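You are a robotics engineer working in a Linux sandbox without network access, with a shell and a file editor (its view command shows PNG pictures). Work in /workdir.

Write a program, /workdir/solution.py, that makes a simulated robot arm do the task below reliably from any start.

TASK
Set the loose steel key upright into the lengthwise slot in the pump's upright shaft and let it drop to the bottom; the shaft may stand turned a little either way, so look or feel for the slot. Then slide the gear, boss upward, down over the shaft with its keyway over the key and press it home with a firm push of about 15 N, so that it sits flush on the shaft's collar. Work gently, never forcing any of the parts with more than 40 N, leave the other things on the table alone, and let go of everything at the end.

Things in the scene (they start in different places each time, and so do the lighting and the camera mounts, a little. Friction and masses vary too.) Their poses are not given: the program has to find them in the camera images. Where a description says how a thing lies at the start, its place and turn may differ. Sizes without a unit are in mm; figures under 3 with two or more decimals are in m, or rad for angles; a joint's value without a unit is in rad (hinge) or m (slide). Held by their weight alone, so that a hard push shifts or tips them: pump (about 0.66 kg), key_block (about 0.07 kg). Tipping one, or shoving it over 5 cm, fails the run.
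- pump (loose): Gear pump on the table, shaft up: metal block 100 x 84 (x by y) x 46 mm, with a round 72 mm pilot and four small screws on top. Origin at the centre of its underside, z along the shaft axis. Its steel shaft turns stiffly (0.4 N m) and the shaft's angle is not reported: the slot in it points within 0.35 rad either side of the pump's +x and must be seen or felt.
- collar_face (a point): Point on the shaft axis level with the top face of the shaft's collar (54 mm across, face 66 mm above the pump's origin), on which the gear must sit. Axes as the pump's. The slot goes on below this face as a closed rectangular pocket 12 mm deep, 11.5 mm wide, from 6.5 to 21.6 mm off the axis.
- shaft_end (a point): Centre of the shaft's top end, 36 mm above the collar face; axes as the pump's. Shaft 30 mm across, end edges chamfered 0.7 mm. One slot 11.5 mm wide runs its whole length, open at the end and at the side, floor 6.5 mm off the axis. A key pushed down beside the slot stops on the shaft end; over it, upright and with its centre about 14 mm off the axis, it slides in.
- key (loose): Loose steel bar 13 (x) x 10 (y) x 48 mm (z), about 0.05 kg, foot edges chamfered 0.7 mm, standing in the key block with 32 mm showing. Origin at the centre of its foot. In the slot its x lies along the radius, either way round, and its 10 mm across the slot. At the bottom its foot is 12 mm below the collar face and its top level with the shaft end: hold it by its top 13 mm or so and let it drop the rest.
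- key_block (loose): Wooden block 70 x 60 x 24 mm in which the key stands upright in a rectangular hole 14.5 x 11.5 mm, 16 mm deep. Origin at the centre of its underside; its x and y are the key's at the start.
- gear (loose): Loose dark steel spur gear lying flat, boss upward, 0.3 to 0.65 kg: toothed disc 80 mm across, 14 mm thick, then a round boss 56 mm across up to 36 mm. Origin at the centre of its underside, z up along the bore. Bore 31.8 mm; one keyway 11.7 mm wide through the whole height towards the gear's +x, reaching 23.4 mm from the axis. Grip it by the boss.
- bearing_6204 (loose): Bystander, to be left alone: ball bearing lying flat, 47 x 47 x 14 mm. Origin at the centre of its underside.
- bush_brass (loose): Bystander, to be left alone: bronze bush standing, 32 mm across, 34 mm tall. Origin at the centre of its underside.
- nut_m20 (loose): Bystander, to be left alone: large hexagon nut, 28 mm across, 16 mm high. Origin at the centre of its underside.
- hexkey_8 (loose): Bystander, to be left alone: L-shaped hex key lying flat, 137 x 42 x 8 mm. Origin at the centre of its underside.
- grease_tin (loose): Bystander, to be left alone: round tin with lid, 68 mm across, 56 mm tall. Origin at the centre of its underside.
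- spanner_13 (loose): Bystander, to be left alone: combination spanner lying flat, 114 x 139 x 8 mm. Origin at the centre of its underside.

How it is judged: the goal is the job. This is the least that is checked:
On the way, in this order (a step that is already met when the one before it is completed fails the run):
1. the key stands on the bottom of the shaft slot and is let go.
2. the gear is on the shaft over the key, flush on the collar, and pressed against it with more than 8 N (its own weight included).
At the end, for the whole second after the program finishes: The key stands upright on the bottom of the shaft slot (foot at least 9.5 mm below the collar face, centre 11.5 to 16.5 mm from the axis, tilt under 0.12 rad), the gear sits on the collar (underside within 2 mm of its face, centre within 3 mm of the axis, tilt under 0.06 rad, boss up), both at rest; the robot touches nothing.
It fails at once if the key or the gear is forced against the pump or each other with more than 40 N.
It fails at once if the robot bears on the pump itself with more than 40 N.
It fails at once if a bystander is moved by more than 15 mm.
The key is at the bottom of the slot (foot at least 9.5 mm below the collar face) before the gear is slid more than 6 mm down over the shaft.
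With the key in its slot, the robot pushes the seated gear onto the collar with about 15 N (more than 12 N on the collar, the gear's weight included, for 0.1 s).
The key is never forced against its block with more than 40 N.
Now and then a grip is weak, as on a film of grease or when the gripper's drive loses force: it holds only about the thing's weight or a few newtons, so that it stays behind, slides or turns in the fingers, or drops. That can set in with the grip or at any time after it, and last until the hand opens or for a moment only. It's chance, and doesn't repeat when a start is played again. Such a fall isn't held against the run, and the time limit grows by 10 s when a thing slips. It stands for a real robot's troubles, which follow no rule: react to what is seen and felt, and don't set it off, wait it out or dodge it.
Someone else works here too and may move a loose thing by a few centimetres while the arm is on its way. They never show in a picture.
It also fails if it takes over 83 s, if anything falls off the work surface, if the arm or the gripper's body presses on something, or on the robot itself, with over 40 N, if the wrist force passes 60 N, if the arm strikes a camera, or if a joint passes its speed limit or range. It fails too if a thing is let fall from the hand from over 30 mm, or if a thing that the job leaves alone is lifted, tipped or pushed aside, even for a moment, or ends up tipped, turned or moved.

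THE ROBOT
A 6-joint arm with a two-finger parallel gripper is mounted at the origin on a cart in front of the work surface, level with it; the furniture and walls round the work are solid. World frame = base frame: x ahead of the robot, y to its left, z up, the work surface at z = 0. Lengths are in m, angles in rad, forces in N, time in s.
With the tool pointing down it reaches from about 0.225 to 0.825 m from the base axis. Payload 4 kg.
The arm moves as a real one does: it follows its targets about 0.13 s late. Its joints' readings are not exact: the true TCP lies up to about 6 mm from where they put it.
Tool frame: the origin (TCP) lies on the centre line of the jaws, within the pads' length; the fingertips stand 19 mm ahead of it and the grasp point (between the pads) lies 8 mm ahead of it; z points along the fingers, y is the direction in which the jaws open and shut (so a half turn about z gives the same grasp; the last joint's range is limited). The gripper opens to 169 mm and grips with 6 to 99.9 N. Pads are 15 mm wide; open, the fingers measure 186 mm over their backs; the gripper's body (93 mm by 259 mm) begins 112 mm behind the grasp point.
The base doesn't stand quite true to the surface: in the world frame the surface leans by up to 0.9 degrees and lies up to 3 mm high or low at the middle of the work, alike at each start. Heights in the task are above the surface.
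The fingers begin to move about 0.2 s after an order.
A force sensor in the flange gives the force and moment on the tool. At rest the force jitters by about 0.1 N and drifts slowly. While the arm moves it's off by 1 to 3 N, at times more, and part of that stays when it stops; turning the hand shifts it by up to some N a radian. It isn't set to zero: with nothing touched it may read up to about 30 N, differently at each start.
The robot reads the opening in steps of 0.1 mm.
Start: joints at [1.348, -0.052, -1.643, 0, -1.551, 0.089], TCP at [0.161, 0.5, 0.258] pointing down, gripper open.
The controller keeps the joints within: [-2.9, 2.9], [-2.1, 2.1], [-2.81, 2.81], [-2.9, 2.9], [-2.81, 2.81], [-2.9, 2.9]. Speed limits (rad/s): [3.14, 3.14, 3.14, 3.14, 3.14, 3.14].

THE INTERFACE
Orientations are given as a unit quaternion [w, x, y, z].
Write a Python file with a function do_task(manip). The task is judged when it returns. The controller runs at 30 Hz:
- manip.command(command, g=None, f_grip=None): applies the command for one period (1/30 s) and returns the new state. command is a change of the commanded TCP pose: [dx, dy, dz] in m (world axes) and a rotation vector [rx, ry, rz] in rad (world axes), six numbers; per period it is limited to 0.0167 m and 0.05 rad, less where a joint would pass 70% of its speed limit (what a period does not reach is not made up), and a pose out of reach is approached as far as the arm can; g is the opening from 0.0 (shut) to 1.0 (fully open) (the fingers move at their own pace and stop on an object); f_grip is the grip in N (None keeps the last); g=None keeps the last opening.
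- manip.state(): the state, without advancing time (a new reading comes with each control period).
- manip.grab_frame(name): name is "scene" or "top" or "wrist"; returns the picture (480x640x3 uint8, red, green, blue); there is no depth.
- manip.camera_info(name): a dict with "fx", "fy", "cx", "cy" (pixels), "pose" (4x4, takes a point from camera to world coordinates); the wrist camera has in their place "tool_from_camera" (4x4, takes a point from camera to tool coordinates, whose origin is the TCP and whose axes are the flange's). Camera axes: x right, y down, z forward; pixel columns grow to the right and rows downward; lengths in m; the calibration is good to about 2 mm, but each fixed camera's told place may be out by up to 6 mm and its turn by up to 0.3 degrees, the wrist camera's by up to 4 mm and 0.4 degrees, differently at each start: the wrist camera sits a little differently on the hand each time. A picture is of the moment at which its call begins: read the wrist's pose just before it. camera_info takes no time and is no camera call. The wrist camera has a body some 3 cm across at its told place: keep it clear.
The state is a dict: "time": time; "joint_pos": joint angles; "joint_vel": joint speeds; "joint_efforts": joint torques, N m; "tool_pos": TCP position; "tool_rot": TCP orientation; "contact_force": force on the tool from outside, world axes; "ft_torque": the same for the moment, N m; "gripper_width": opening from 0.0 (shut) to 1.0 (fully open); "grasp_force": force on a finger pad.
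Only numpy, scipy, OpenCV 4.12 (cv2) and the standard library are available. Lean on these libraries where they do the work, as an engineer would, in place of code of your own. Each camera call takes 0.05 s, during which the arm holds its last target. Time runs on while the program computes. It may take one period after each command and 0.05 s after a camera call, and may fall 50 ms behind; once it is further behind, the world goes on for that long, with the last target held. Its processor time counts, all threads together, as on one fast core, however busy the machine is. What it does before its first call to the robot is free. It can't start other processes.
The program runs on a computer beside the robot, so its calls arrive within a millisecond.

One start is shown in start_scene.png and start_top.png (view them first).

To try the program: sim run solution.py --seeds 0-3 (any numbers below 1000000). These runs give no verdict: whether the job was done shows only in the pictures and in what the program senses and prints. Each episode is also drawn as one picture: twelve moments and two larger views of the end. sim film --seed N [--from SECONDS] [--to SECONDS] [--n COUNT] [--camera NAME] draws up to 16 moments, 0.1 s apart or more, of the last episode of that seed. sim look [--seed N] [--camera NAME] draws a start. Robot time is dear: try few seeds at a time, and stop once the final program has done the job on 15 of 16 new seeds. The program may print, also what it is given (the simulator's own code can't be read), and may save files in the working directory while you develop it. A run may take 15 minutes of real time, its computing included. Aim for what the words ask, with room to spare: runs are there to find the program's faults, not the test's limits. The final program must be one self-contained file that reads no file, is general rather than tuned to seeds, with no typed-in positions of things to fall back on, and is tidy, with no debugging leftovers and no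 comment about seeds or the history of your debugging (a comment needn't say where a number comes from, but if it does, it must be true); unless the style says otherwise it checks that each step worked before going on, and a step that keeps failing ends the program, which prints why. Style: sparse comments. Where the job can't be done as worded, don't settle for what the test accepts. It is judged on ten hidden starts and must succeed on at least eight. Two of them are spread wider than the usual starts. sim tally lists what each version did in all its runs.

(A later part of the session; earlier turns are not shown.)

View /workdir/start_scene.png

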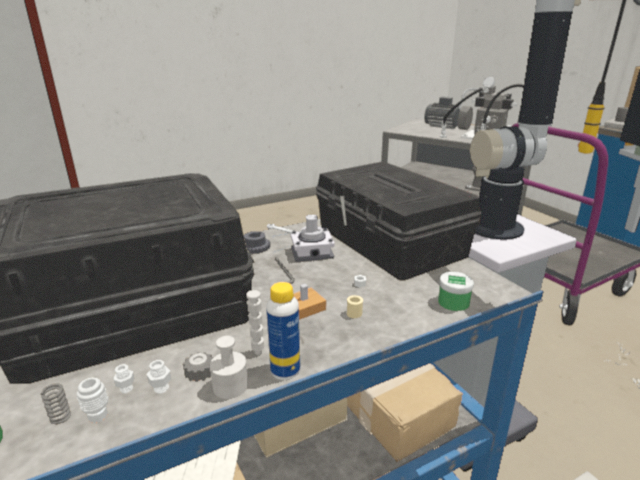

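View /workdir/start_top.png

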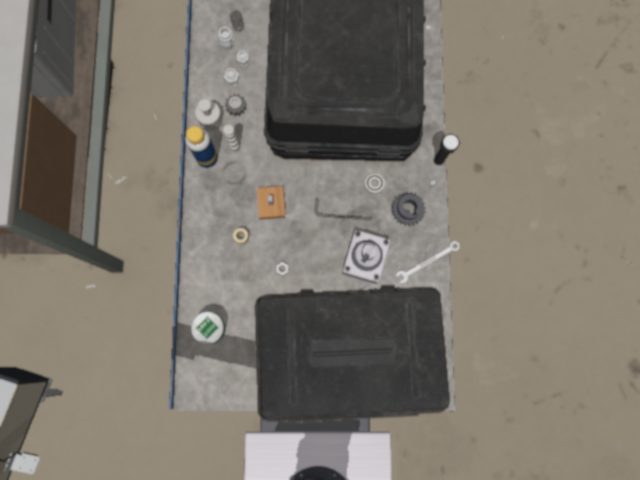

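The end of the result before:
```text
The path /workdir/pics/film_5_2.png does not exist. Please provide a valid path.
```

```bash
cd /workdir; cat > t9.py <<'E'
from lg import *
I=[]
L=load(1)
for i in(3,4):
    v=view(L,i);T=[x[2] for x in L['n'] if x[1]==i and x[2][0]=='key block'][0][1];I.append(draw(v,[placed(BLOCK,T)],apply(T,[0,0,.03]),80,3))
for i in(12,17,19,20):
    v=view(L,i);T=[x[2] for x in L['n'] if x[1]<=i and x[2][0]=='pump'][-1][1];I.append(draw(v,[placed(fit_pump(v,T)[1],T),placed(KEY_TOP,T@spin(3)@pose([.014,0,.054]))],apply(T,[0,0,.08]),*((120,2) if i>18 else (60,4))))
L=load(2)
for i in(16,19):
    v=view(L,i);T=[x[2] for x in L['n'] if x[1]<=i and x[2][0]=='pump'][-1][1];I.append(draw(v,[placed(fit_pump(v,T)[1],T),placed(KEY_TOP,T@spin(-3.06)@pose([.014,0,.054]))],apply(T,[0,0,.08]),*((120,2) if i>18 else (60,4))))
tile(I)
E
python3 t9.py; python3 lg.py 1 34.2 35.6 3
```

View /workdir/m0.png

View /workdir/pics/film_6_1.png

```text
34.32 [674.63 -97.91 159.98] err [-0.02  0.3   0.47] trim [-1.96  1.46  0.21] F [ 6.4  6.7 -4.3] w 55.1 g 38.0
34.42 [670.75 -96.23 158.86] err [ 3.6  -1.27  1.45] trim [-1.96  1.46  0.21] F [ 6.6  6.8 -4.3] w 55.1 g 38.0
34.52 [658.89 -91.11 155.45] err [11.78 -5.13  3.68] trim [-1.96  1.46  0.21] F [ 8.9  6.7 -3.4] w 55.1 g 38.0
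34.62 [641.86 -83.75 150.55] err [18.27 -9.47  5.63] trim [-1.96  1.46  0.21] F [ 7.6  6.9 -2.8] w 55.1 g 38.0
34.72 [625.93 -76.88 145.96] err [18.78 -9.87  6.02] trim [-1.96  1.46  0.21] F [ 6.2  6.1 -4.7] w 55.1 g 38.0
34.82 [616.72 -72.9  143.31] err [11.88 -5.45  4.63] trim [-1.96  1.46  0.21] F [ 6.3  6.4 -2.1] w 55.1 g 38.0
34.92 [614.89 -72.11 142.79] err [ 4.95 -1.53  4.71] trim [-1.96  1.46  0.21] F [6.6 7.2 3.5] w 55.1 g 38.0
35.02 [614.89 -72.11 142.79] err [0.53 0.21 2.17] trim [-1.96  1.46  0.21] F [ 5.   6.4 -4.4] w 55.1 g 38.0
35.12 [614.89 -72.11 142.79] err [-0.89  0.48 -0.1 ] trim [-1.96  1.46  0.21] F [ 6.2  7.4 -4.2] w 55.1 g 38.0
35.22 [614.89 -72.11 142.79] err [-0.59  0.48 -0.27] trim [-1.71  1.32  0.27] F [ 5.9  7.3 -3.6] w 55.1 g 38.0
35.32 [614.89 -72.11 142.79] err [ 0.09  0.82 -0.28] trim [-1.6   1.15  0.35] F [ 6.5  7.3 -4.1] w 55.1 g 38.0
35.42 [614.89 -72.11 142.79] err [ 0.67  0.59 -0.2 ] trim [-1.7   0.9   0.43] F [ 5.8  7.6 -4. ] w 55.1 g 38.0
35.52 [614.89 -72.11 142.79] err [ 0.09  0.18 -0.1 ] trim [-1.87  0.77  0.48] F [ 6.2  6.9 -4.2] w 55.1 g 38.0
```

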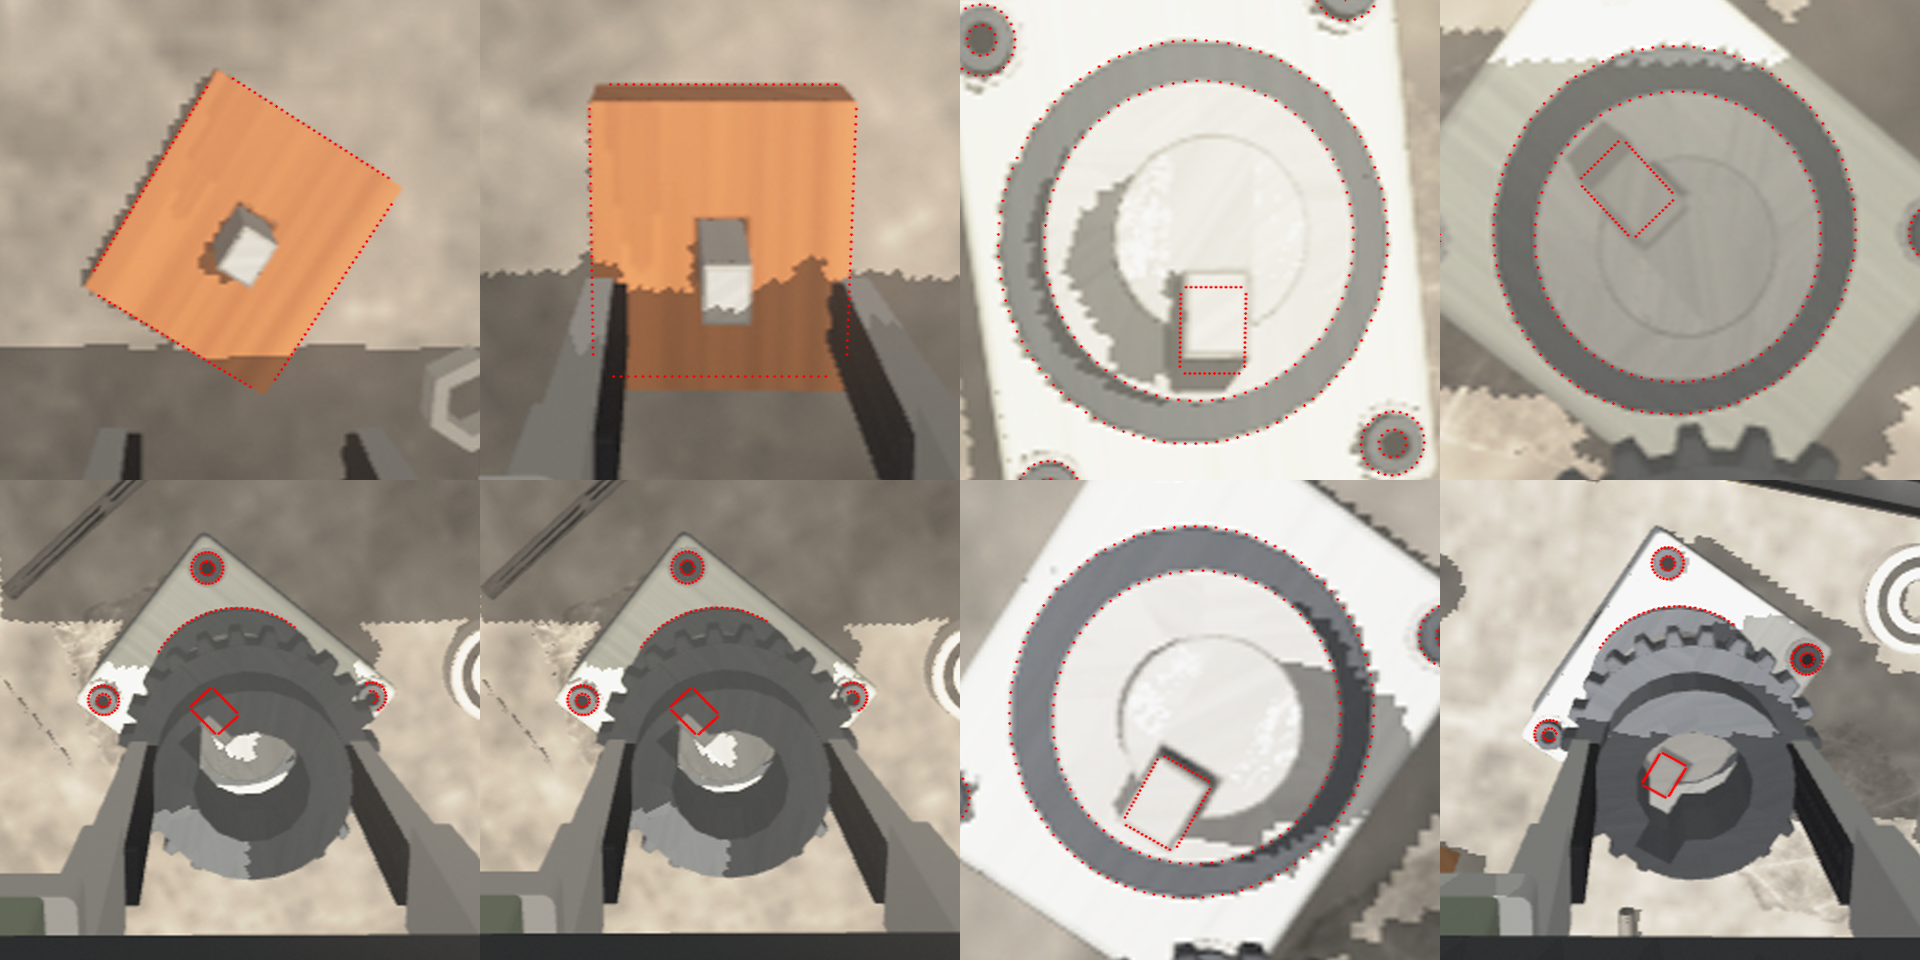

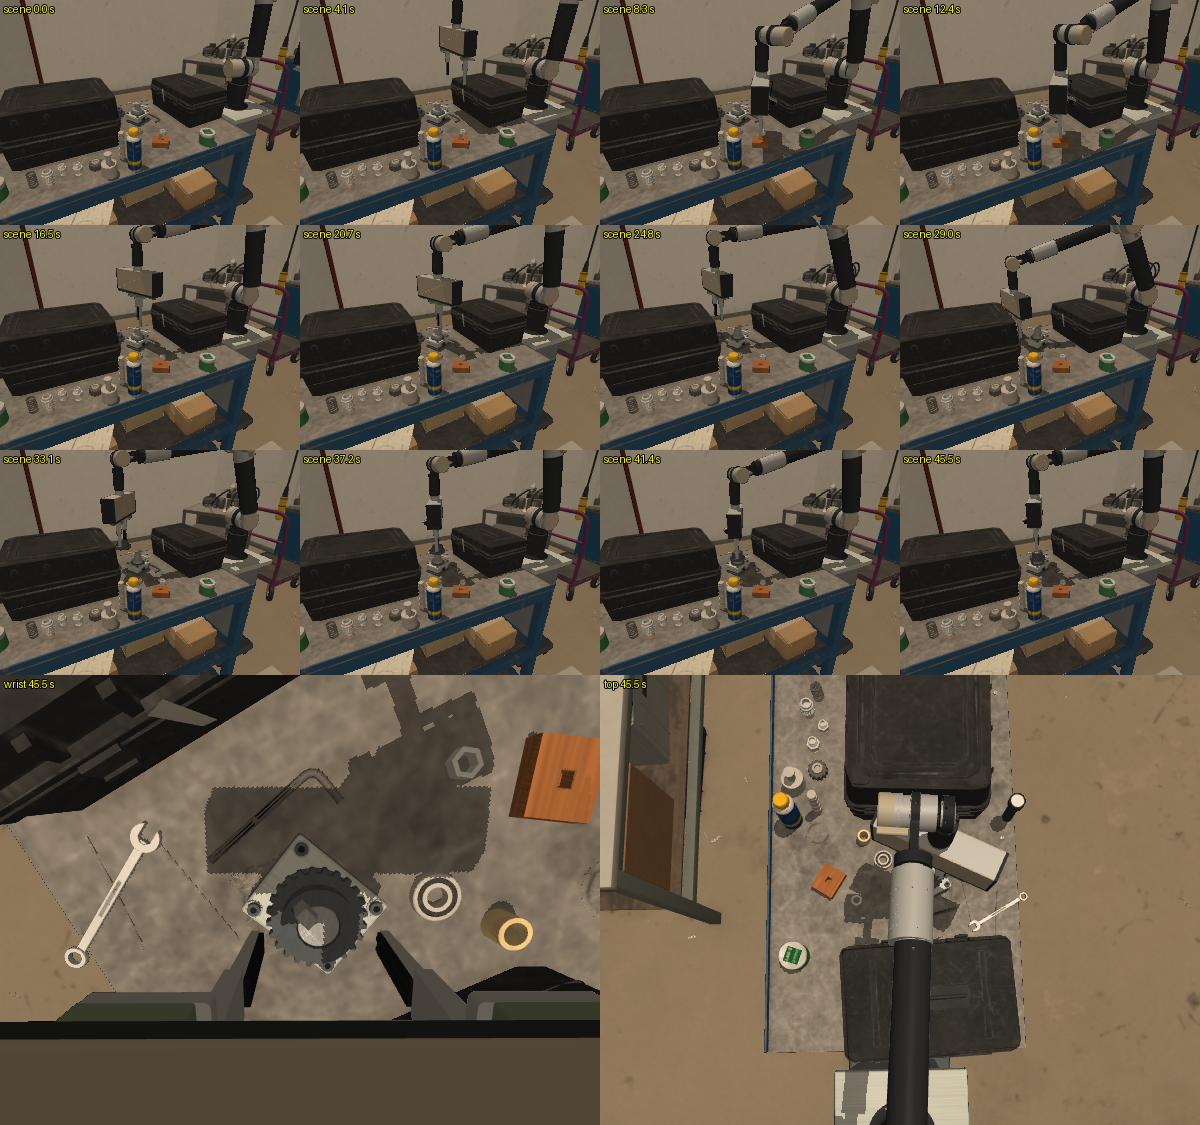

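```bash
cd /workdir; cat > ed.py <<'E'
s=open('solution.py').read()
def rep(a,b):
    global s
    assert s.count(a)==1,(s.count(a),a)
    s=s.replace(a,b)
def between(a,b,new):
    global s
    i=s.index(a);j=s.index(b,i) if b else len(s)
    s=s[:i]+new+s[j:]
def save(): open('solution.py','w').write(s)
E
cat > e1.py <<'E'
from ed import *
rep("import cv2\n","import copy\n\nimport cv2\n")
rep("KEY_HOLD = 12 * MM","KEY_HOLD = 13 * MM")
rep("""    [[0.768, -0.23, -1], [1.3, 0.13, 0.205]],
    [[0.785, -0.23, -1], [1.3, 0.13, 0.228]],
""","""    [[0.768, -0.23, -1], [1.3, 0.13, 0.228]],
""")
between("def clearance(","# ---------------------------------------------------------------- edge models",'''BODY = cuboid((-47, 0, 47), np.linspace(-130, 130, 9), (-104, -150, -200))
HULL = np.vstack([BODY, [[0.079, -0.015, -0.205], [0, 0, TIP], [0, 0, -0.05]]])
HULL_RADII = np.r_[np.zeros(len(BODY)), 0.018, 0.02, 0.02]


def clearance(T, load=None):
    """Distance to the furniture from the hand at pose T, its camera and its load."""
    points, radii = HULL, HULL_RADII
    if load is not None:
        points, radii = np.vstack([points, load]), np.r_[radii, np.zeros(len(load))]
    points = apply(T, points)
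    gap = np.maximum(FURNITURE[:, None, 0] - points, points - FURNITURE[:, None, 1])
    return (np.linalg.norm(np.maximum(gap, 0), axis=2) + np.minimum(gap.max(2), 0) - radii).min()


def bearing(T):
    """The hand's yaw at this place when the last joint is in the middle of its range."""
    return np.arctan2(T[1, 3], T[0, 3]) + 0.049 / np.hypot(*T[:2, 3])


def room(T):
    """Clearance at T; negative if the last joint cannot turn that far."""
    return clearance(T) if abs(wrap(heading(T) - bearing(T))) < 2.8 else -1.0


def grasp(height, yaw=0.0, pitch=0.0):
    """Tool pose in a part's frame with the fingertips' lowest corner at `height` on its axis."""
    return pose([0, 0, height + 7.5 * MM * (abs(np.sin(pitch)) + np.cos(pitch))]) @ spin(yaw) \\
        @ pose(R=turn([0, pitch, 0])) @ pose([0, 0, TIP - 7.5 * MM]) @ FLIP


''')
between("def hand_coords(","def cuboid",'''def hand_coords(T):
    lean = lean_of(-T[:3, 2])
    yaw = heading(turn([*-lean, 0]) @ T[:3, :3])
    return np.r_[T[:3, 3], lean, bearing(T) + wrap(yaw - bearing(T))]


''')
rep("import Rotation as Rot\n","import Rotation as Rot\n")
rep("import numpy as np\n","import numpy as np\nfrom numpy.linalg import inv, norm\n")
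rep("KEY_TOP = rectangle(6.5, 5, 48, step=0.8)\n","""KEY_TOP = rectangle(6.5, 5, 48, step=0.8)
KEY_HEAD = np.vstack([line((6.5, -4, 48), (6.5, 4, 48), 1, 0.7), line((-6.5, -4, 48), (-6.5, 4, 48), 0, 0.7)])
KEY_FOOT = line((6.5, -5, 0.7), (6.5, 5, 0.7), 0, 0.8)
""")
rep("COLLAR_RIM = ring(26.9, 66, 1)\n","COLLAR_RIM = ring(26.9, 66, 1)\nSHAFT_RIM = ring(14.5, 102, 1, gap=0.5, step=1)\n")
rep("    def visible(self, edges, T, *solids):",'''    def behind(self, solid):
        view = copy.copy(self)
        view.hidden = self.hidden | self.silhouette([solid])
        return view

    def visible(self, edges, T, *solids):''')
between("    def best(self","    def fit(self",'''    def best(self, edges, poses, penalty=0.0):
        """The pose at which the edges show most clearly."""
        poses, scores = np.array(poses), []
        for batch in np.array_split(poses, 1 + len(poses) * len(edges) // 20000):
            R = batch[:, :3, :3].transpose(0, 2, 1)
            world = np.dstack([edges[:, :3] @ R + batch[:, None, :3, 3], edges[:, 3:6] @ R,
                               np.tile(edges[:, 6], (len(batch), 1))])
            g = self.profiles(world.reshape(-1, 7), np.array([-0.4, 0.4]))[2].max(1)
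            scores.extend((g / (g + 8)).reshape(len(batch), -1).mean(1))
        return poses[np.argmax(np.array(scores) - penalty)]

    def scan(self, edges, T, angles):
        turns = np.tile(np.eye(4), (len(angles), 1, 1))
        turns[:, :3, :3] = turn(np.outer(angles, [0, 0, 1]))
        return self.best(edges, T @ turns)

''')
rep("0.075 + max(radii)","0.09 + max(radii)")
rep("guesses[view.best(edges, guesses)]","view.best(edges, guesses)")
between("def find_gear(","# ---------------------------------------------------------------- arm",'''def find_gear(view, last, level, heights):
    """The gear near its last pose, lying at one of the given heights."""
    fits = [fit_gear(view, last)]
    for z in heights:
        for centre in view.circles(last[:2, 3], z + 36 * MM, [15.9 * MM, 28 * MM]):
            T = pose([*centre - level[:2, 2] * 36 * MM, z], level)
            T = view.fit(view.visible(BOSS, T), T, (0, 1), (2, 1.5))[0]
            T = view.scan(KEYWAY, T, np.arange(0, 2 * np.pi, 0.03))
            fits.append(fit_gear(view, view.scan(TEETH, T, np.arange(-0.12, 0.121, 0.02))))
        if max(score for _, score in fits) > 0.7:
            break
    else:
        askew = [fit_gear(view, T, range(6), (5, 4, 3, 3, 2, 1.5, 1.5)) for T, score in fits if score > 0.3]
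        fits += [(T, score - 0.1) for T, score in askew]
    return choose(fits, 0.55, "gear")


def block_edges(view, T):
    """The block's top outline, and the foot of each side that faces the camera."""
    x, y, _ = apply(inv(T), view.t) / MM
    edges = [BLOCK]
    if abs(x) > 45:
        edges.append(path([(np.sign(x) * 35, -30), (np.sign(x) * 35, 30)], 0, step=2))
    if abs(y) > 40:
        edges.append(path([(-35, np.sign(y) * 30), (35, np.sign(y) * 30)], 0, step=2))
    return view.visible(np.vstack(edges), T)


def shifts(T, reach, step):
    span = np.arange(-reach, reach + step / 2, step)
    return [T @ pose(p) for p in cuboid(span, span, (0,))]


def find_block(view, last, level):
    rough = spot_block(view, last[:2, 3], 0.12)
    rough[:3, :3] = level @ rough[:3, :3]
    fits = []
    for T in (rough, rough @ spin(np.pi / 2)):
        edges = block_edges(view, T)
        fits.append(view.fit(edges, view.best(edges, shifts(T, 6, 1)), reaches=(2, 2, 1.5, 1.5)))
    return choose(fits, 0.55, "key block")


def find_standing_key(view, T, reach=1.0):
    T = view.best(KEY_TOP, shifts(T, reach, 0.5))
    return choose([view.fit(KEY_TOP, T, (0, 1), (1.5, 1.5))], 0.6, "key")


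def find_held_key(view, hand, held, foot=True):
    """The key's pose in the hand, allowing for its having slid along or swung between the pads."""
    centre = pose([0, 0, KEY_LENGTH - KEY_HOLD / 2])
    edges = placed(np.vstack([KEY_HEAD, KEY_FOOT]) if foot else KEY_HEAD, inv(centre))
    T = hand @ held @ centre
    slides, swings = np.arange(-12, 10), np.arange(-0.3, 0.31, 0.02) if foot else np.zeros(1)
    poses = [T @ pose([0, 0, s * MM], R) for R in turn(np.outer(swings, [0, 1, 0])) for s in slides]
    free, reaches = (2, 4) if foot else (2,), (1.5, 1.5, 1, 1)
    found, score = view.fit(edges, T, free, reaches)
    if score < 0.8:
        penalty = np.add.outer(np.minimum(2 * abs(swings), 0.12), np.minimum(0.03 * abs(slides), 0.12)).ravel()
        found, score = view.fit(edges, view.best(edges, poses, penalty), free, reaches)
    return choose([(inv(hand) @ found @ inv(centre), score)], 0.45, "key in the hand")


def find_held_gear(view, hand, held):
    T = hand @ held
    fits = [fit_gear(view, T)]
    if fits[0][1] < 0.78:
        centre = hand @ pose([0, 0, TIP / 2])
        poses = [pose([0, 0, -s * MM]) @ centre @ pose(R=turn([0, a, 0])) @ inv(centre) @ T
                 for s in range(-2, 18, 2) for a in np.arange(-0.3, 0.31, 0.05)]
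        slid = view.best(view.visible(np.vstack([BOSS, KEYWAY, TEETH]), T), poses)
        swung, score = fit_gear(view, slid, range(6))
        fits += [fit_gear(view, pose(slid[:3, 3], T[:3, :3])), (swung, score - 0.08)]
    return choose([(inv(hand) @ T, score) for T, score in fits], 0.45, "gear in the hand")


''')
rep("hand_coords(self.pose, 0.0)","hand_coords(self.pose)")
rep("hand_coords(self.pose, self.goal[5])","hand_coords(self.pose)")
rep("""        self.load = None

    @property
    def pose""","""        self.level = np.eye(3)
        self.load = self.load_width = self.lost_at = None

    @property
    def up(self):
        return np.r_[self.level[:, 2], 0, 0, 0]

    @property
    def pose""")
rep("""        self.sent = T
""","""        self.sent = T
        if self.load is not None and self.lost_at is None and self.width < 0.8 * self.load_width:
            self.lost_at = self.pose

    def check_load(self):
        if self.load is not None and self.lost_at is not None:
            raise Failure("the part slipped out of the fingers")
""")
between("    def travel(","    def calibrate",'''    def travel(self, q, floor=CRUISE):
        """Go to q, crossing no lower than `floor` and as much higher as the furniture asks."""
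        margin = min(0.012, min(clearance(hand_pose(w), self.load) for w in (self.goal, q)) - 1 * MM)
        for height in np.arange(floor, 0.34, 0.015):
            a, b = self.goal.copy(), np.array(q, float)
            a[2], b[2] = max(a[2], height), max(b[2], height)
            if all(clearance(hand_pose(w), self.load) > margin for w in np.linspace(a, b, 20)):
                break
        for w in (a, b):
            if np.abs(w - self.goal).max() > 3 * MM and np.abs(w - q).max() > 3 * MM:
                self.move(w)
        self.move(q)

    def settle(self, tolerance=0.3 * MM):
        """Trim out the servo's standing error."""
        self.wait(0.23)
        good = 0
        for _ in range(24):
            error = self.goal - self.coords
            good = good + 1 if np.abs(error * [1, 1, 0.5, 0.05, 0.05, 0.05]).max() < tolerance else 0
            if good >= 3:
                break
            self.trim = np.clip(self.trim + 0.07 * error, -0.01, 0.01)
            self.step()

    def jaws(self, width, grip=None):
        self.step(width=width, grip=grip)
        self.wait(0.27)
        widths = [self.width]
        while len(widths) < 60 and (len(widths) < 4 or np.ptp(widths[-4:]) > 0.15 * MM):
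            self.step()
            widths.append(self.width)

    def hold(self, load):
        self.load, self.load_width, self.lost_at = load, self.width, None

    def release(self, width):
        self.load = None
        self.jaws(width)

    def track(self, q):
        """One step of a descent, trimming out sideways error unless something pushes sideways."""
        self.step(q)
        self.check_load()
        error = self.goal - self.coords
        if norm(self.force[:2]) < 2.5:
            self.trim[:2] += 0.05 * (error - (error @ self.up) * self.up)[:2]

    def lower(self, distance, speed, limit=5.0):
        """Go down; how far the hand had come when it met something, or None if it met nothing."""
        self.tare()
        start = self.goal
        for s in np.r_[np.arange(0, distance, speed * DT)[1:], [distance] * 5]:
            self.track(start - s * self.up)
            if self.force[2] > limit:
                depth = (start - self.coords) @ self.up
                self.step(start - depth * self.up)
                return depth
        return None

    def lift(self, distance, speed=0.2):
        self.move(self.goal + distance * self.up, speed)

    def insert(self, distance, entry, push=6.0):
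        """Go down with a light push, slowly for the first `entry`; while blocked, circle and twist ever wider."""
        self.tare()
        start, s, blocked, offset = self.goal, 0.0, 0.0, np.zeros(6)
        for _ in range(round(9 / DT)):
            depth, force = (start - self.coords) @ self.up, self.force[2]
            if depth > distance - 0.7 * MM or blocked > 3.5:
                break
            if force > 0.6 * push:
                blocked += DT
                radius, twist = min(0.7 * blocked, 1.6) * MM, min(0.03 + 0.04 * blocked, 0.11)
                offset = np.array([radius * np.cos(9 * blocked), radius * np.sin(9 * blocked), 0, 0, 0,
                                   twist * np.sin(4 * blocked)])
            elif depth > entry:
                offset *= 0.9
            if force < 0.35 * push:
                s += (0.025 if depth > entry else 0.01) * DT
            else:
                s += 3e-5 * (push - force)
            s = min(s, distance + 2e-4 * max(force, 0))
            self.track(start - s * self.up + offset)
        note("insert", depth, distance, blocked, self.force)
        return depth > distance - 0.7 * MM

    def press(self, force, travel):
        """Push down with `force` for a moment; False if nothing bears it within `travel`."""
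        start, s, firm = self.goal, 0.0, 0
        for _ in range(round(5 / DT)):
            firm = firm + 1 if self.force[2] > force - 2 else 0
            if firm >= 12 or s > travel:
                break
            s += np.clip(3e-5 * (force - self.force[2]), -0.3 * MM, 0.3 * MM)
            self.step(start - s * self.up)
        note("press", s, self.force)
        self.move(start - ((start - self.coords) @ self.up) * self.up)
        return firm >= 12

''')
rep("""            self.step(start + d * u ** 3 * (10 - 15 * u + 6 * u * u))
""","""            self.step(start + d * u ** 3 * (10 - 15 * u + 6 * u * u))
        self.check_load()
""")
rep("cuboid((-20, 20), (s * w, s * (w + 55)), (-85, -104))","cuboid((-15, 15), (s * w, s * (w + 60)), (-85, -104))")
rep("""        if self.load is not None:
            solids.append(self.load)
""","")
between("class Job:",None,'''class Job:
    def __init__(self, manip):
        self.arm = Arm(manip)
        self.arm.calibrate()
        view = self.arm.overview()
        self.pump, self.gear, self.block = spot_pump(view), spot_gear(view), spot_block(view)
        self.slot, self.gear_weight = 0.0, 4.5

    @property
    def shaft(self):
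        return self.pump @ spin(self.slot)

    def raised(self, T, height):
        return pose(height * self.arm.up[:3]) @ T

    def look_at(self, T, yaw=0.0, back=0.06, height=CRUISE):
        arm = self.arm
        q = np.r_[T[0, 3] - back * np.cos(yaw), T[1, 3] - back * np.sin(yaw), height, lean_of(arm.up), yaw]
        middle = bearing(pose(q[:3]))
        q[5] = np.clip(yaw, middle - 2.8, middle + 2.8)
        while clearance(hand_pose(q), arm.load) < 0.015:
            q[2] += 0.005
        arm.travel(q, height)
        arm.wait(0.27)
        return arm.look()

    def seek(self, last, find, spot_it, back):
        """Find a part with the wrist camera; failing that, stand aside and ask the top camera where to look."""
        try:
            return find(self.look_at(last, back=back), last)
        except Failure:
            self.arm.travel(np.array([0.3, 0.4, 0.26, 0, 0, 0.6]))
            last = pose(spot_it(self.arm.overview())[:3, 3], self.arm.level)
            return find(self.look_at(last, back=back), last)

    def survey_pump(self):
        def find(view, last):
            T = find_pump(view, last)
            edges = fit_pump(view, T)[1]
            T = view.fit(edges, T, range(6), (2, 1.5))[0]
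            edges = np.vstack([edges, placed(np.vstack([SHAFT_RIM, SLOT]), spin(find_slot(view, T)))])
            T = view.fit(edges, T, range(6), (2, 1.5, 1.5, 1.5))[0]
            self.slot = find_slot(view, T)
            return T

        self.pump = self.seek(self.pump, find, spot_pump, 0.09)
        self.arm.level = turn([*lean_of(self.pump[:3, 2]), 0])

    def close_on(self, part, hand, find, gap, width, grip):
        """Centre above a part by sight, go down and grip; the part's pose in the hand."""
        arm = self.arm
        for k in range(4):
            q = hand_coords(self.raised(part @ hand, gap))
            if room(part @ hand) < 0:
                raise Failure("there is no room for the hand")
            if k and norm((q - arm.goal)[:2]) < 3 * MM:
                arm.move(q)
                break
            arm.travel(q, q[2] if norm((q - arm.goal)[:2]) < 0.04 else CRUISE)
            arm.settle(0.8 * MM)
            part = find(arm.look(), part)
        else:
            raise Failure("the part does not stay in one place")
        if arm.lower(gap, 0.04, 6) is not None:
            raise Failure("the fingers met something on the way down")
        arm.jaws(0, grip)
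        if not width[0] < arm.width < width[1] or arm.state["grasp_force"] < 0.5 * grip:
            raise Failure("the grip did not take")
        return inv(arm.pose) @ part

    def line_up(self, target, held, find_held, solid):
        """Bring the held part to `target` (shaft frame), watching both the part and the pump."""
        arm = self.arm
        q = hand_coords(self.shaft @ target @ inv(held))
        view = self.look_at(self.pump, q[5], 0.065, q[2] + 0.018)
        for k in range(5):
            arm.check_load()
            held = find_held(view, arm.pose, held)
            self.pump = find_pump(view.behind(apply(arm.pose @ held, solid)), self.pump)
            T = self.shaft @ target @ inv(held)
            if clearance(T) < 0:
                raise Failure("there is no room for the hand at the pump")
            q = hand_coords(T)
            close = norm((q - arm.goal)[:2]) < 1.5 * MM and abs(q[2] - arm.goal[2]) < 2.5 * MM
            arm.travel(q, q[2])
            arm.settle(0.3 * MM if close else 0.7 * MM)
            if close:
                return held
            view = arm.look()
        raise Failure("the part does not come to rest over the shaft")

    def put_down(self, hand, width):
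        """Return what the hand holds to where it was taken, and let go."""
        arm = self.arm
        try:
            if arm.load is not None and arm.lost_at is None:
                if norm((arm.pose - hand)[:2, 3]) > 5 * MM:
                    arm.travel(hand_coords(self.raised(hand, 0.035)), 0.18)
                    arm.settle()
                arm.lower(arm.goal[2] - hand[2, 3], 0.025, 4)
        finally:
            arm.release(width)
            arm.lift(0.04)

    # ------------------------------------------------------------ key

    def plan_key(self, key):
        """The key's frame (either way round), the grasp and the pose over the slot that leave most room."""
        options = []
        for pitch in (0, -0.15, 0.15, -0.3, 0.3):
            hand = grasp(KEY_LENGTH - KEY_HOLD, 0, pitch)
            for part in (key, key @ spin(np.pi)):
                for half in (0, np.pi):
                    target = pose([KEY_RADIUS, 0, SHAFT_END + 5 * MM]) @ spin(half)
                    take, put = part @ hand, self.raised(self.shaft @ target @ hand, -0.04)
                    turning = abs(heading(take)) + abs(heading(put) - heading(take))
                    merit = min(room(take), room(put), 0.012) - 0.001 * turning - 0.01 * abs(pitch)
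                    options.append((merit, part, hand, target))
        return max(options, key=lambda o: o[0])[1:]

    def key_in_block(self, view, last):
        self.block = find_block(view, last, self.arm.level)
        key = find_standing_key(view, self.block @ pose([0, 0, 8 * MM]))
        return key @ spin(np.pi * (key[:3, 0] @ last[:3, 0] < 0))

    def set_key(self):
        arm = self.arm
        arm.step(width=36 * MM)
        key, hand, target = self.plan_key(self.seek(self.block, self.key_in_block, spot_block, 0.03))
        note("plan key", key @ hand, room(key @ hand))
        try:
            held = self.close_on(key, hand, self.key_in_block, 0.022, (8.5 * MM, 11 * MM), KEY_GRIP)
        except Failure:
            self.put_down(None, 36 * MM)
            raise
        taken = arm.pose
        held = pose([held[0, 3], 0, held[2, 3]], hand[:3, :3].T)
        arm.hold(apply(held, KEY_SOLID))
        try:
            held = first = inv(taken) @ arm.look().fit(KEY_HEAD, taken @ held, (0,), (2, 1.5, 1.5))[0]
            note("key gripped", held)
            arm.lift(0.022, 0.07)
            arm.wait(0.13)
            held = find_held_key(arm.look(), arm.pose, held)
            if norm((held - first)[:3, 3]) > 3 * MM or arm.state["grasp_force"] < 0.5 * KEY_GRIP:
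                raise Failure("the key slides in the fingers")
            held = self.line_up(target, held, find_held_key, KEY_SOLID)
            tips = apply(inv(held), cuboid((-7.5, 7.5), (0,), (19,)))[:, 2].min()
            if not arm.insert(tips + 1.5 * MM, 8 * MM):
                raise Failure("the key does not enter the slot")
            if (inv(held) @ find_held_key(arm.look(), arm.pose, held, foot=False))[2, 3] > 4 * MM:
                raise Failure("the key was pushed up between the fingers")
        except Failure:
            self.put_down(taken, 36 * MM)
            raise
        arm.release(22 * MM)
        self.feel_key()

    def feel_key(self):
        """Touch the key where it stands out beside the shaft: its top must be level with the shaft end."""
        arm = self.arm
        above = 17 * MM
        hand = inv(self.shaft) @ hand_pose(arm.goal)
        tips = apply(hand, cuboid((-7.5, 7.5), (0,), (19,)))
        arm.lift(SHAFT_END + above - tips[:, 2].min())
        arm.step(width=0, grip=10)
        arm.move(hand_coords(self.shaft @ pose([23.5 * MM, 0, 0]) @ grasp(SHAFT_END + above, np.pi * (hand[0, 0] < 0))))
        depth = arm.lower(above + 4 * MM, 0.018, 3)
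        note("feel", depth and above - depth)
        arm.lift(0.02)
        if depth is None:
            raise Failure("the key is not in the slot")
        if above - depth > 4 * MM:
            raise Failure("the key stands proud of the shaft")

    # ------------------------------------------------------------ gear

    def plan_gear(self, goal):
        """The grasp that leaves most room both where the gear lies and at `goal`, and that room."""
        options = []
        for pitch in (0, -0.2, 0.2):
            for yaw in np.arange(-np.pi, np.pi, 0.06):
                hand = grasp(GEAR_TIPS, yaw, pitch)
                take, put = self.gear @ hand, goal @ hand
                space = min(room(take), room(put) - 5 * MM)
                if space > 0:
                    a, b = hand_coords(take)[5], hand_coords(put)[5]
                    turning = abs(a - self.arm.goal[5]) + abs(b - a) + 10 * max(abs(b - bearing(put)) - 2.6, 0)
                    options.append((min(space, 0.02) - 0.002 * turning - 0.02 * abs(pitch), hand, space))
            if any(o[2] > 0.012 for o in options):
                break
        return max(options, key=lambda o: o[0], default=(0, None, 0.0))[1:]

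    def see_gear(self, view, last):
        heights = [self.pump[2, 3]]
        if norm((last - self.pump)[:2, 3]) < 0.09:
            heights += [self.pump[2, 3] + z for z in (COLLAR, SHAFT_END)]
        self.gear = find_gear(view, last, self.arm.level, heights)
        return self.gear

    def gear_seated(self):
        T = inv(self.shaft) @ self.gear
        note("seat", T)
        return norm(T[:2, 3]) < 3 * MM and abs(T[2, 3] - COLLAR) < 5 * MM

    def mount_gear(self):
        arm = self.arm
        arm.step(width=72 * MM)
        self.seek(pose(self.gear[:3, 3], arm.level), self.see_gear, spot_gear, 0.05)
        seated = self.gear_seated()
        hand, space = self.plan_gear(self.shaft @ pose([0, 0, COLLAR]))
        if hand is None:
            raise Failure("there is no room to grip the gear")
        note("plan gear", self.gear @ hand, space)
        taken = None
        try:
            held = self.close_on(self.gear, hand, self.see_gear, 0.028, (53 * MM, 58 * MM), GEAR_GRIP)
            taken = arm.pose
            arm.tare()
            if not seated:
                arm.hold(apply(held, GEAR_SOLID))
                first = find_held_gear(arm.look(), arm.pose, held)
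                arm.lift(0.012, 0.05)
                arm.wait(0.17)
                weight = -arm.wait(0.13)[2]
                note("weight", weight)
                held = find_held_gear(arm.look(), arm.pose, first)
                if norm((held - first)[:3, 3]) > 2.5 * MM or arm.state["grasp_force"] < 0.5 * GEAR_GRIP:
                    raise Failure("the gear slides in the fingers")
                self.gear_weight = np.clip(weight, 3, 6.4)
                held = self.line_up(pose([0, 0, SHAFT_END + 6 * MM]), held, find_held_gear, GEAR_SOLID)
                if not arm.insert(37 * MM, 9 * MM):
                    raise Failure("the gear does not pass over the shaft and key")
        except Failure:
            self.put_down(taken, 72 * MM)
            if arm.lost_at is not None:
                self.gear = arm.lost_at
            raise
        arm.load = None
        pressed = arm.press(PRESS + (0 if seated else self.gear_weight), 0.018)
        note("pressed at", inv(self.shaft) @ arm.pose @ held)
        arm.release(72 * MM)
        arm.lift(0.04)
        arm.wait(0.2)
        self.see_gear(arm.look(), self.shaft @ pose([0, 0, COLLAR]))
        if not (pressed and self.gear_seated()):
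            raise Failure("the gear is not pressed home")


def attempt(step, tries=4):
    for k in range(tries):
        try:
            return step()
        except Failure as failure:
            if k == tries - 1:
                raise
            print(f"Trying again: {failure}.")


def do_task(manip):
    try:
        job = Job(manip)
        for step in (job.survey_pump, job.set_key, job.mount_gear):
            attempt(step)
        print("Done: the key is in its slot and the gear is pressed home.")
    except Failure as failure:
        print(f"Stopped: {failure}.")
''')
import ed
ed.s=ed.s.replace("np.linalg.inv(","inv(").replace("np.linalg.norm(","norm(")
save()
E
python3 e1.py; cat > t9.py <<'E'
from lg import *
import time
S.note=pr;I=[]
for s,vs in((1,(3,4,5)),(2,(3,4))):
    L=load(s)
    for i in vs:
        v=view(L,i);T=[x[2] for x in L['n'] if x[1]==i and x[2][0]=='key block'][0][1];t=time.process_time()
        B=find_block(v,T,turn([*lean_of(T[:3,2]),0]));find_standing_key(v,B@pose([0,0,.008]));print(time.process_time()-t)
    im=v.image[...,::-1].copy();im[v.hidden>0,2]=200;I.append(im)
h=[x[2] for x in L['n'] if x[2][0]=='key in hand'][0][1]
for i in(6,8,10):
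    find_held_key(view(L,i),L['v'][i][4],h);find_held_key(view(L,i),L['v'][i][4],h@pose([0,0,.005]))
tile(I,2)
E
python3 t9.py
```

View /workdir/m0.png

```text
key block [608.73 175.86   0.38] yaw -0.559 tilt [ 0.75 -1.63] 0.770
key [609.04 176.11   8.39] yaw -0.559 tilt [ 0.75 -1.63] 0.911
0.04929173600000003
key block [609.44 175.6    1.5 ] yaw -0.559 tilt [ 0.75 -1.63] 0.990
key [609.82 175.61   9.5 ] yaw -0.559 tilt [ 0.75 -1.63] 0.857
0.038354848
key block [609.4  175.71   1.68] yaw -0.560 tilt [ 0.75 -1.63] 0.990
key [609.99 175.66   9.68] yaw -0.560 tilt [ 0.75 -1.63] 0.929
0.036763235000000005
key block [538.14 107.6    0.41] yaw -0.219 tilt [0.18 0.1 ] 0.925
key [538.61 107.25   8.41] yaw -0.219 tilt [0.18 0.1 ] 0.929
0.05329059699999994
key block [537.88 107.27  -0.97] yaw -0.221 tilt [0.18 0.1 ] 1.000
key [538.24 106.86   7.03] yaw -0.221 tilt [0.18 0.1 ] 0.964
0.03412775400000001
key in the hand [-0.24  0.   54.69] yaw -0.000 tilt [ 0.85 -0.  ] 1.000
key in the hand [-0.24  0.   54.69] yaw 0.000 tilt [ 0.85 -0.  ] 1.000
key in the hand [-0.26  0.   54.97] yaw 0.000 tilt [ 0.87 -0.  ] 1.000
key in the hand [-0.26 -0.   54.97] yaw -0.000 tilt [0.87 0.  ] 1.000
key in the hand [ 0.71  0.   55.42] yaw -0.000 tilt [-0.46 -0.  ] 0.912
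key in the hand [ 0.7  -0.   55.42] yaw -0.000 tilt [-0.45  0.  ] 0.912
```

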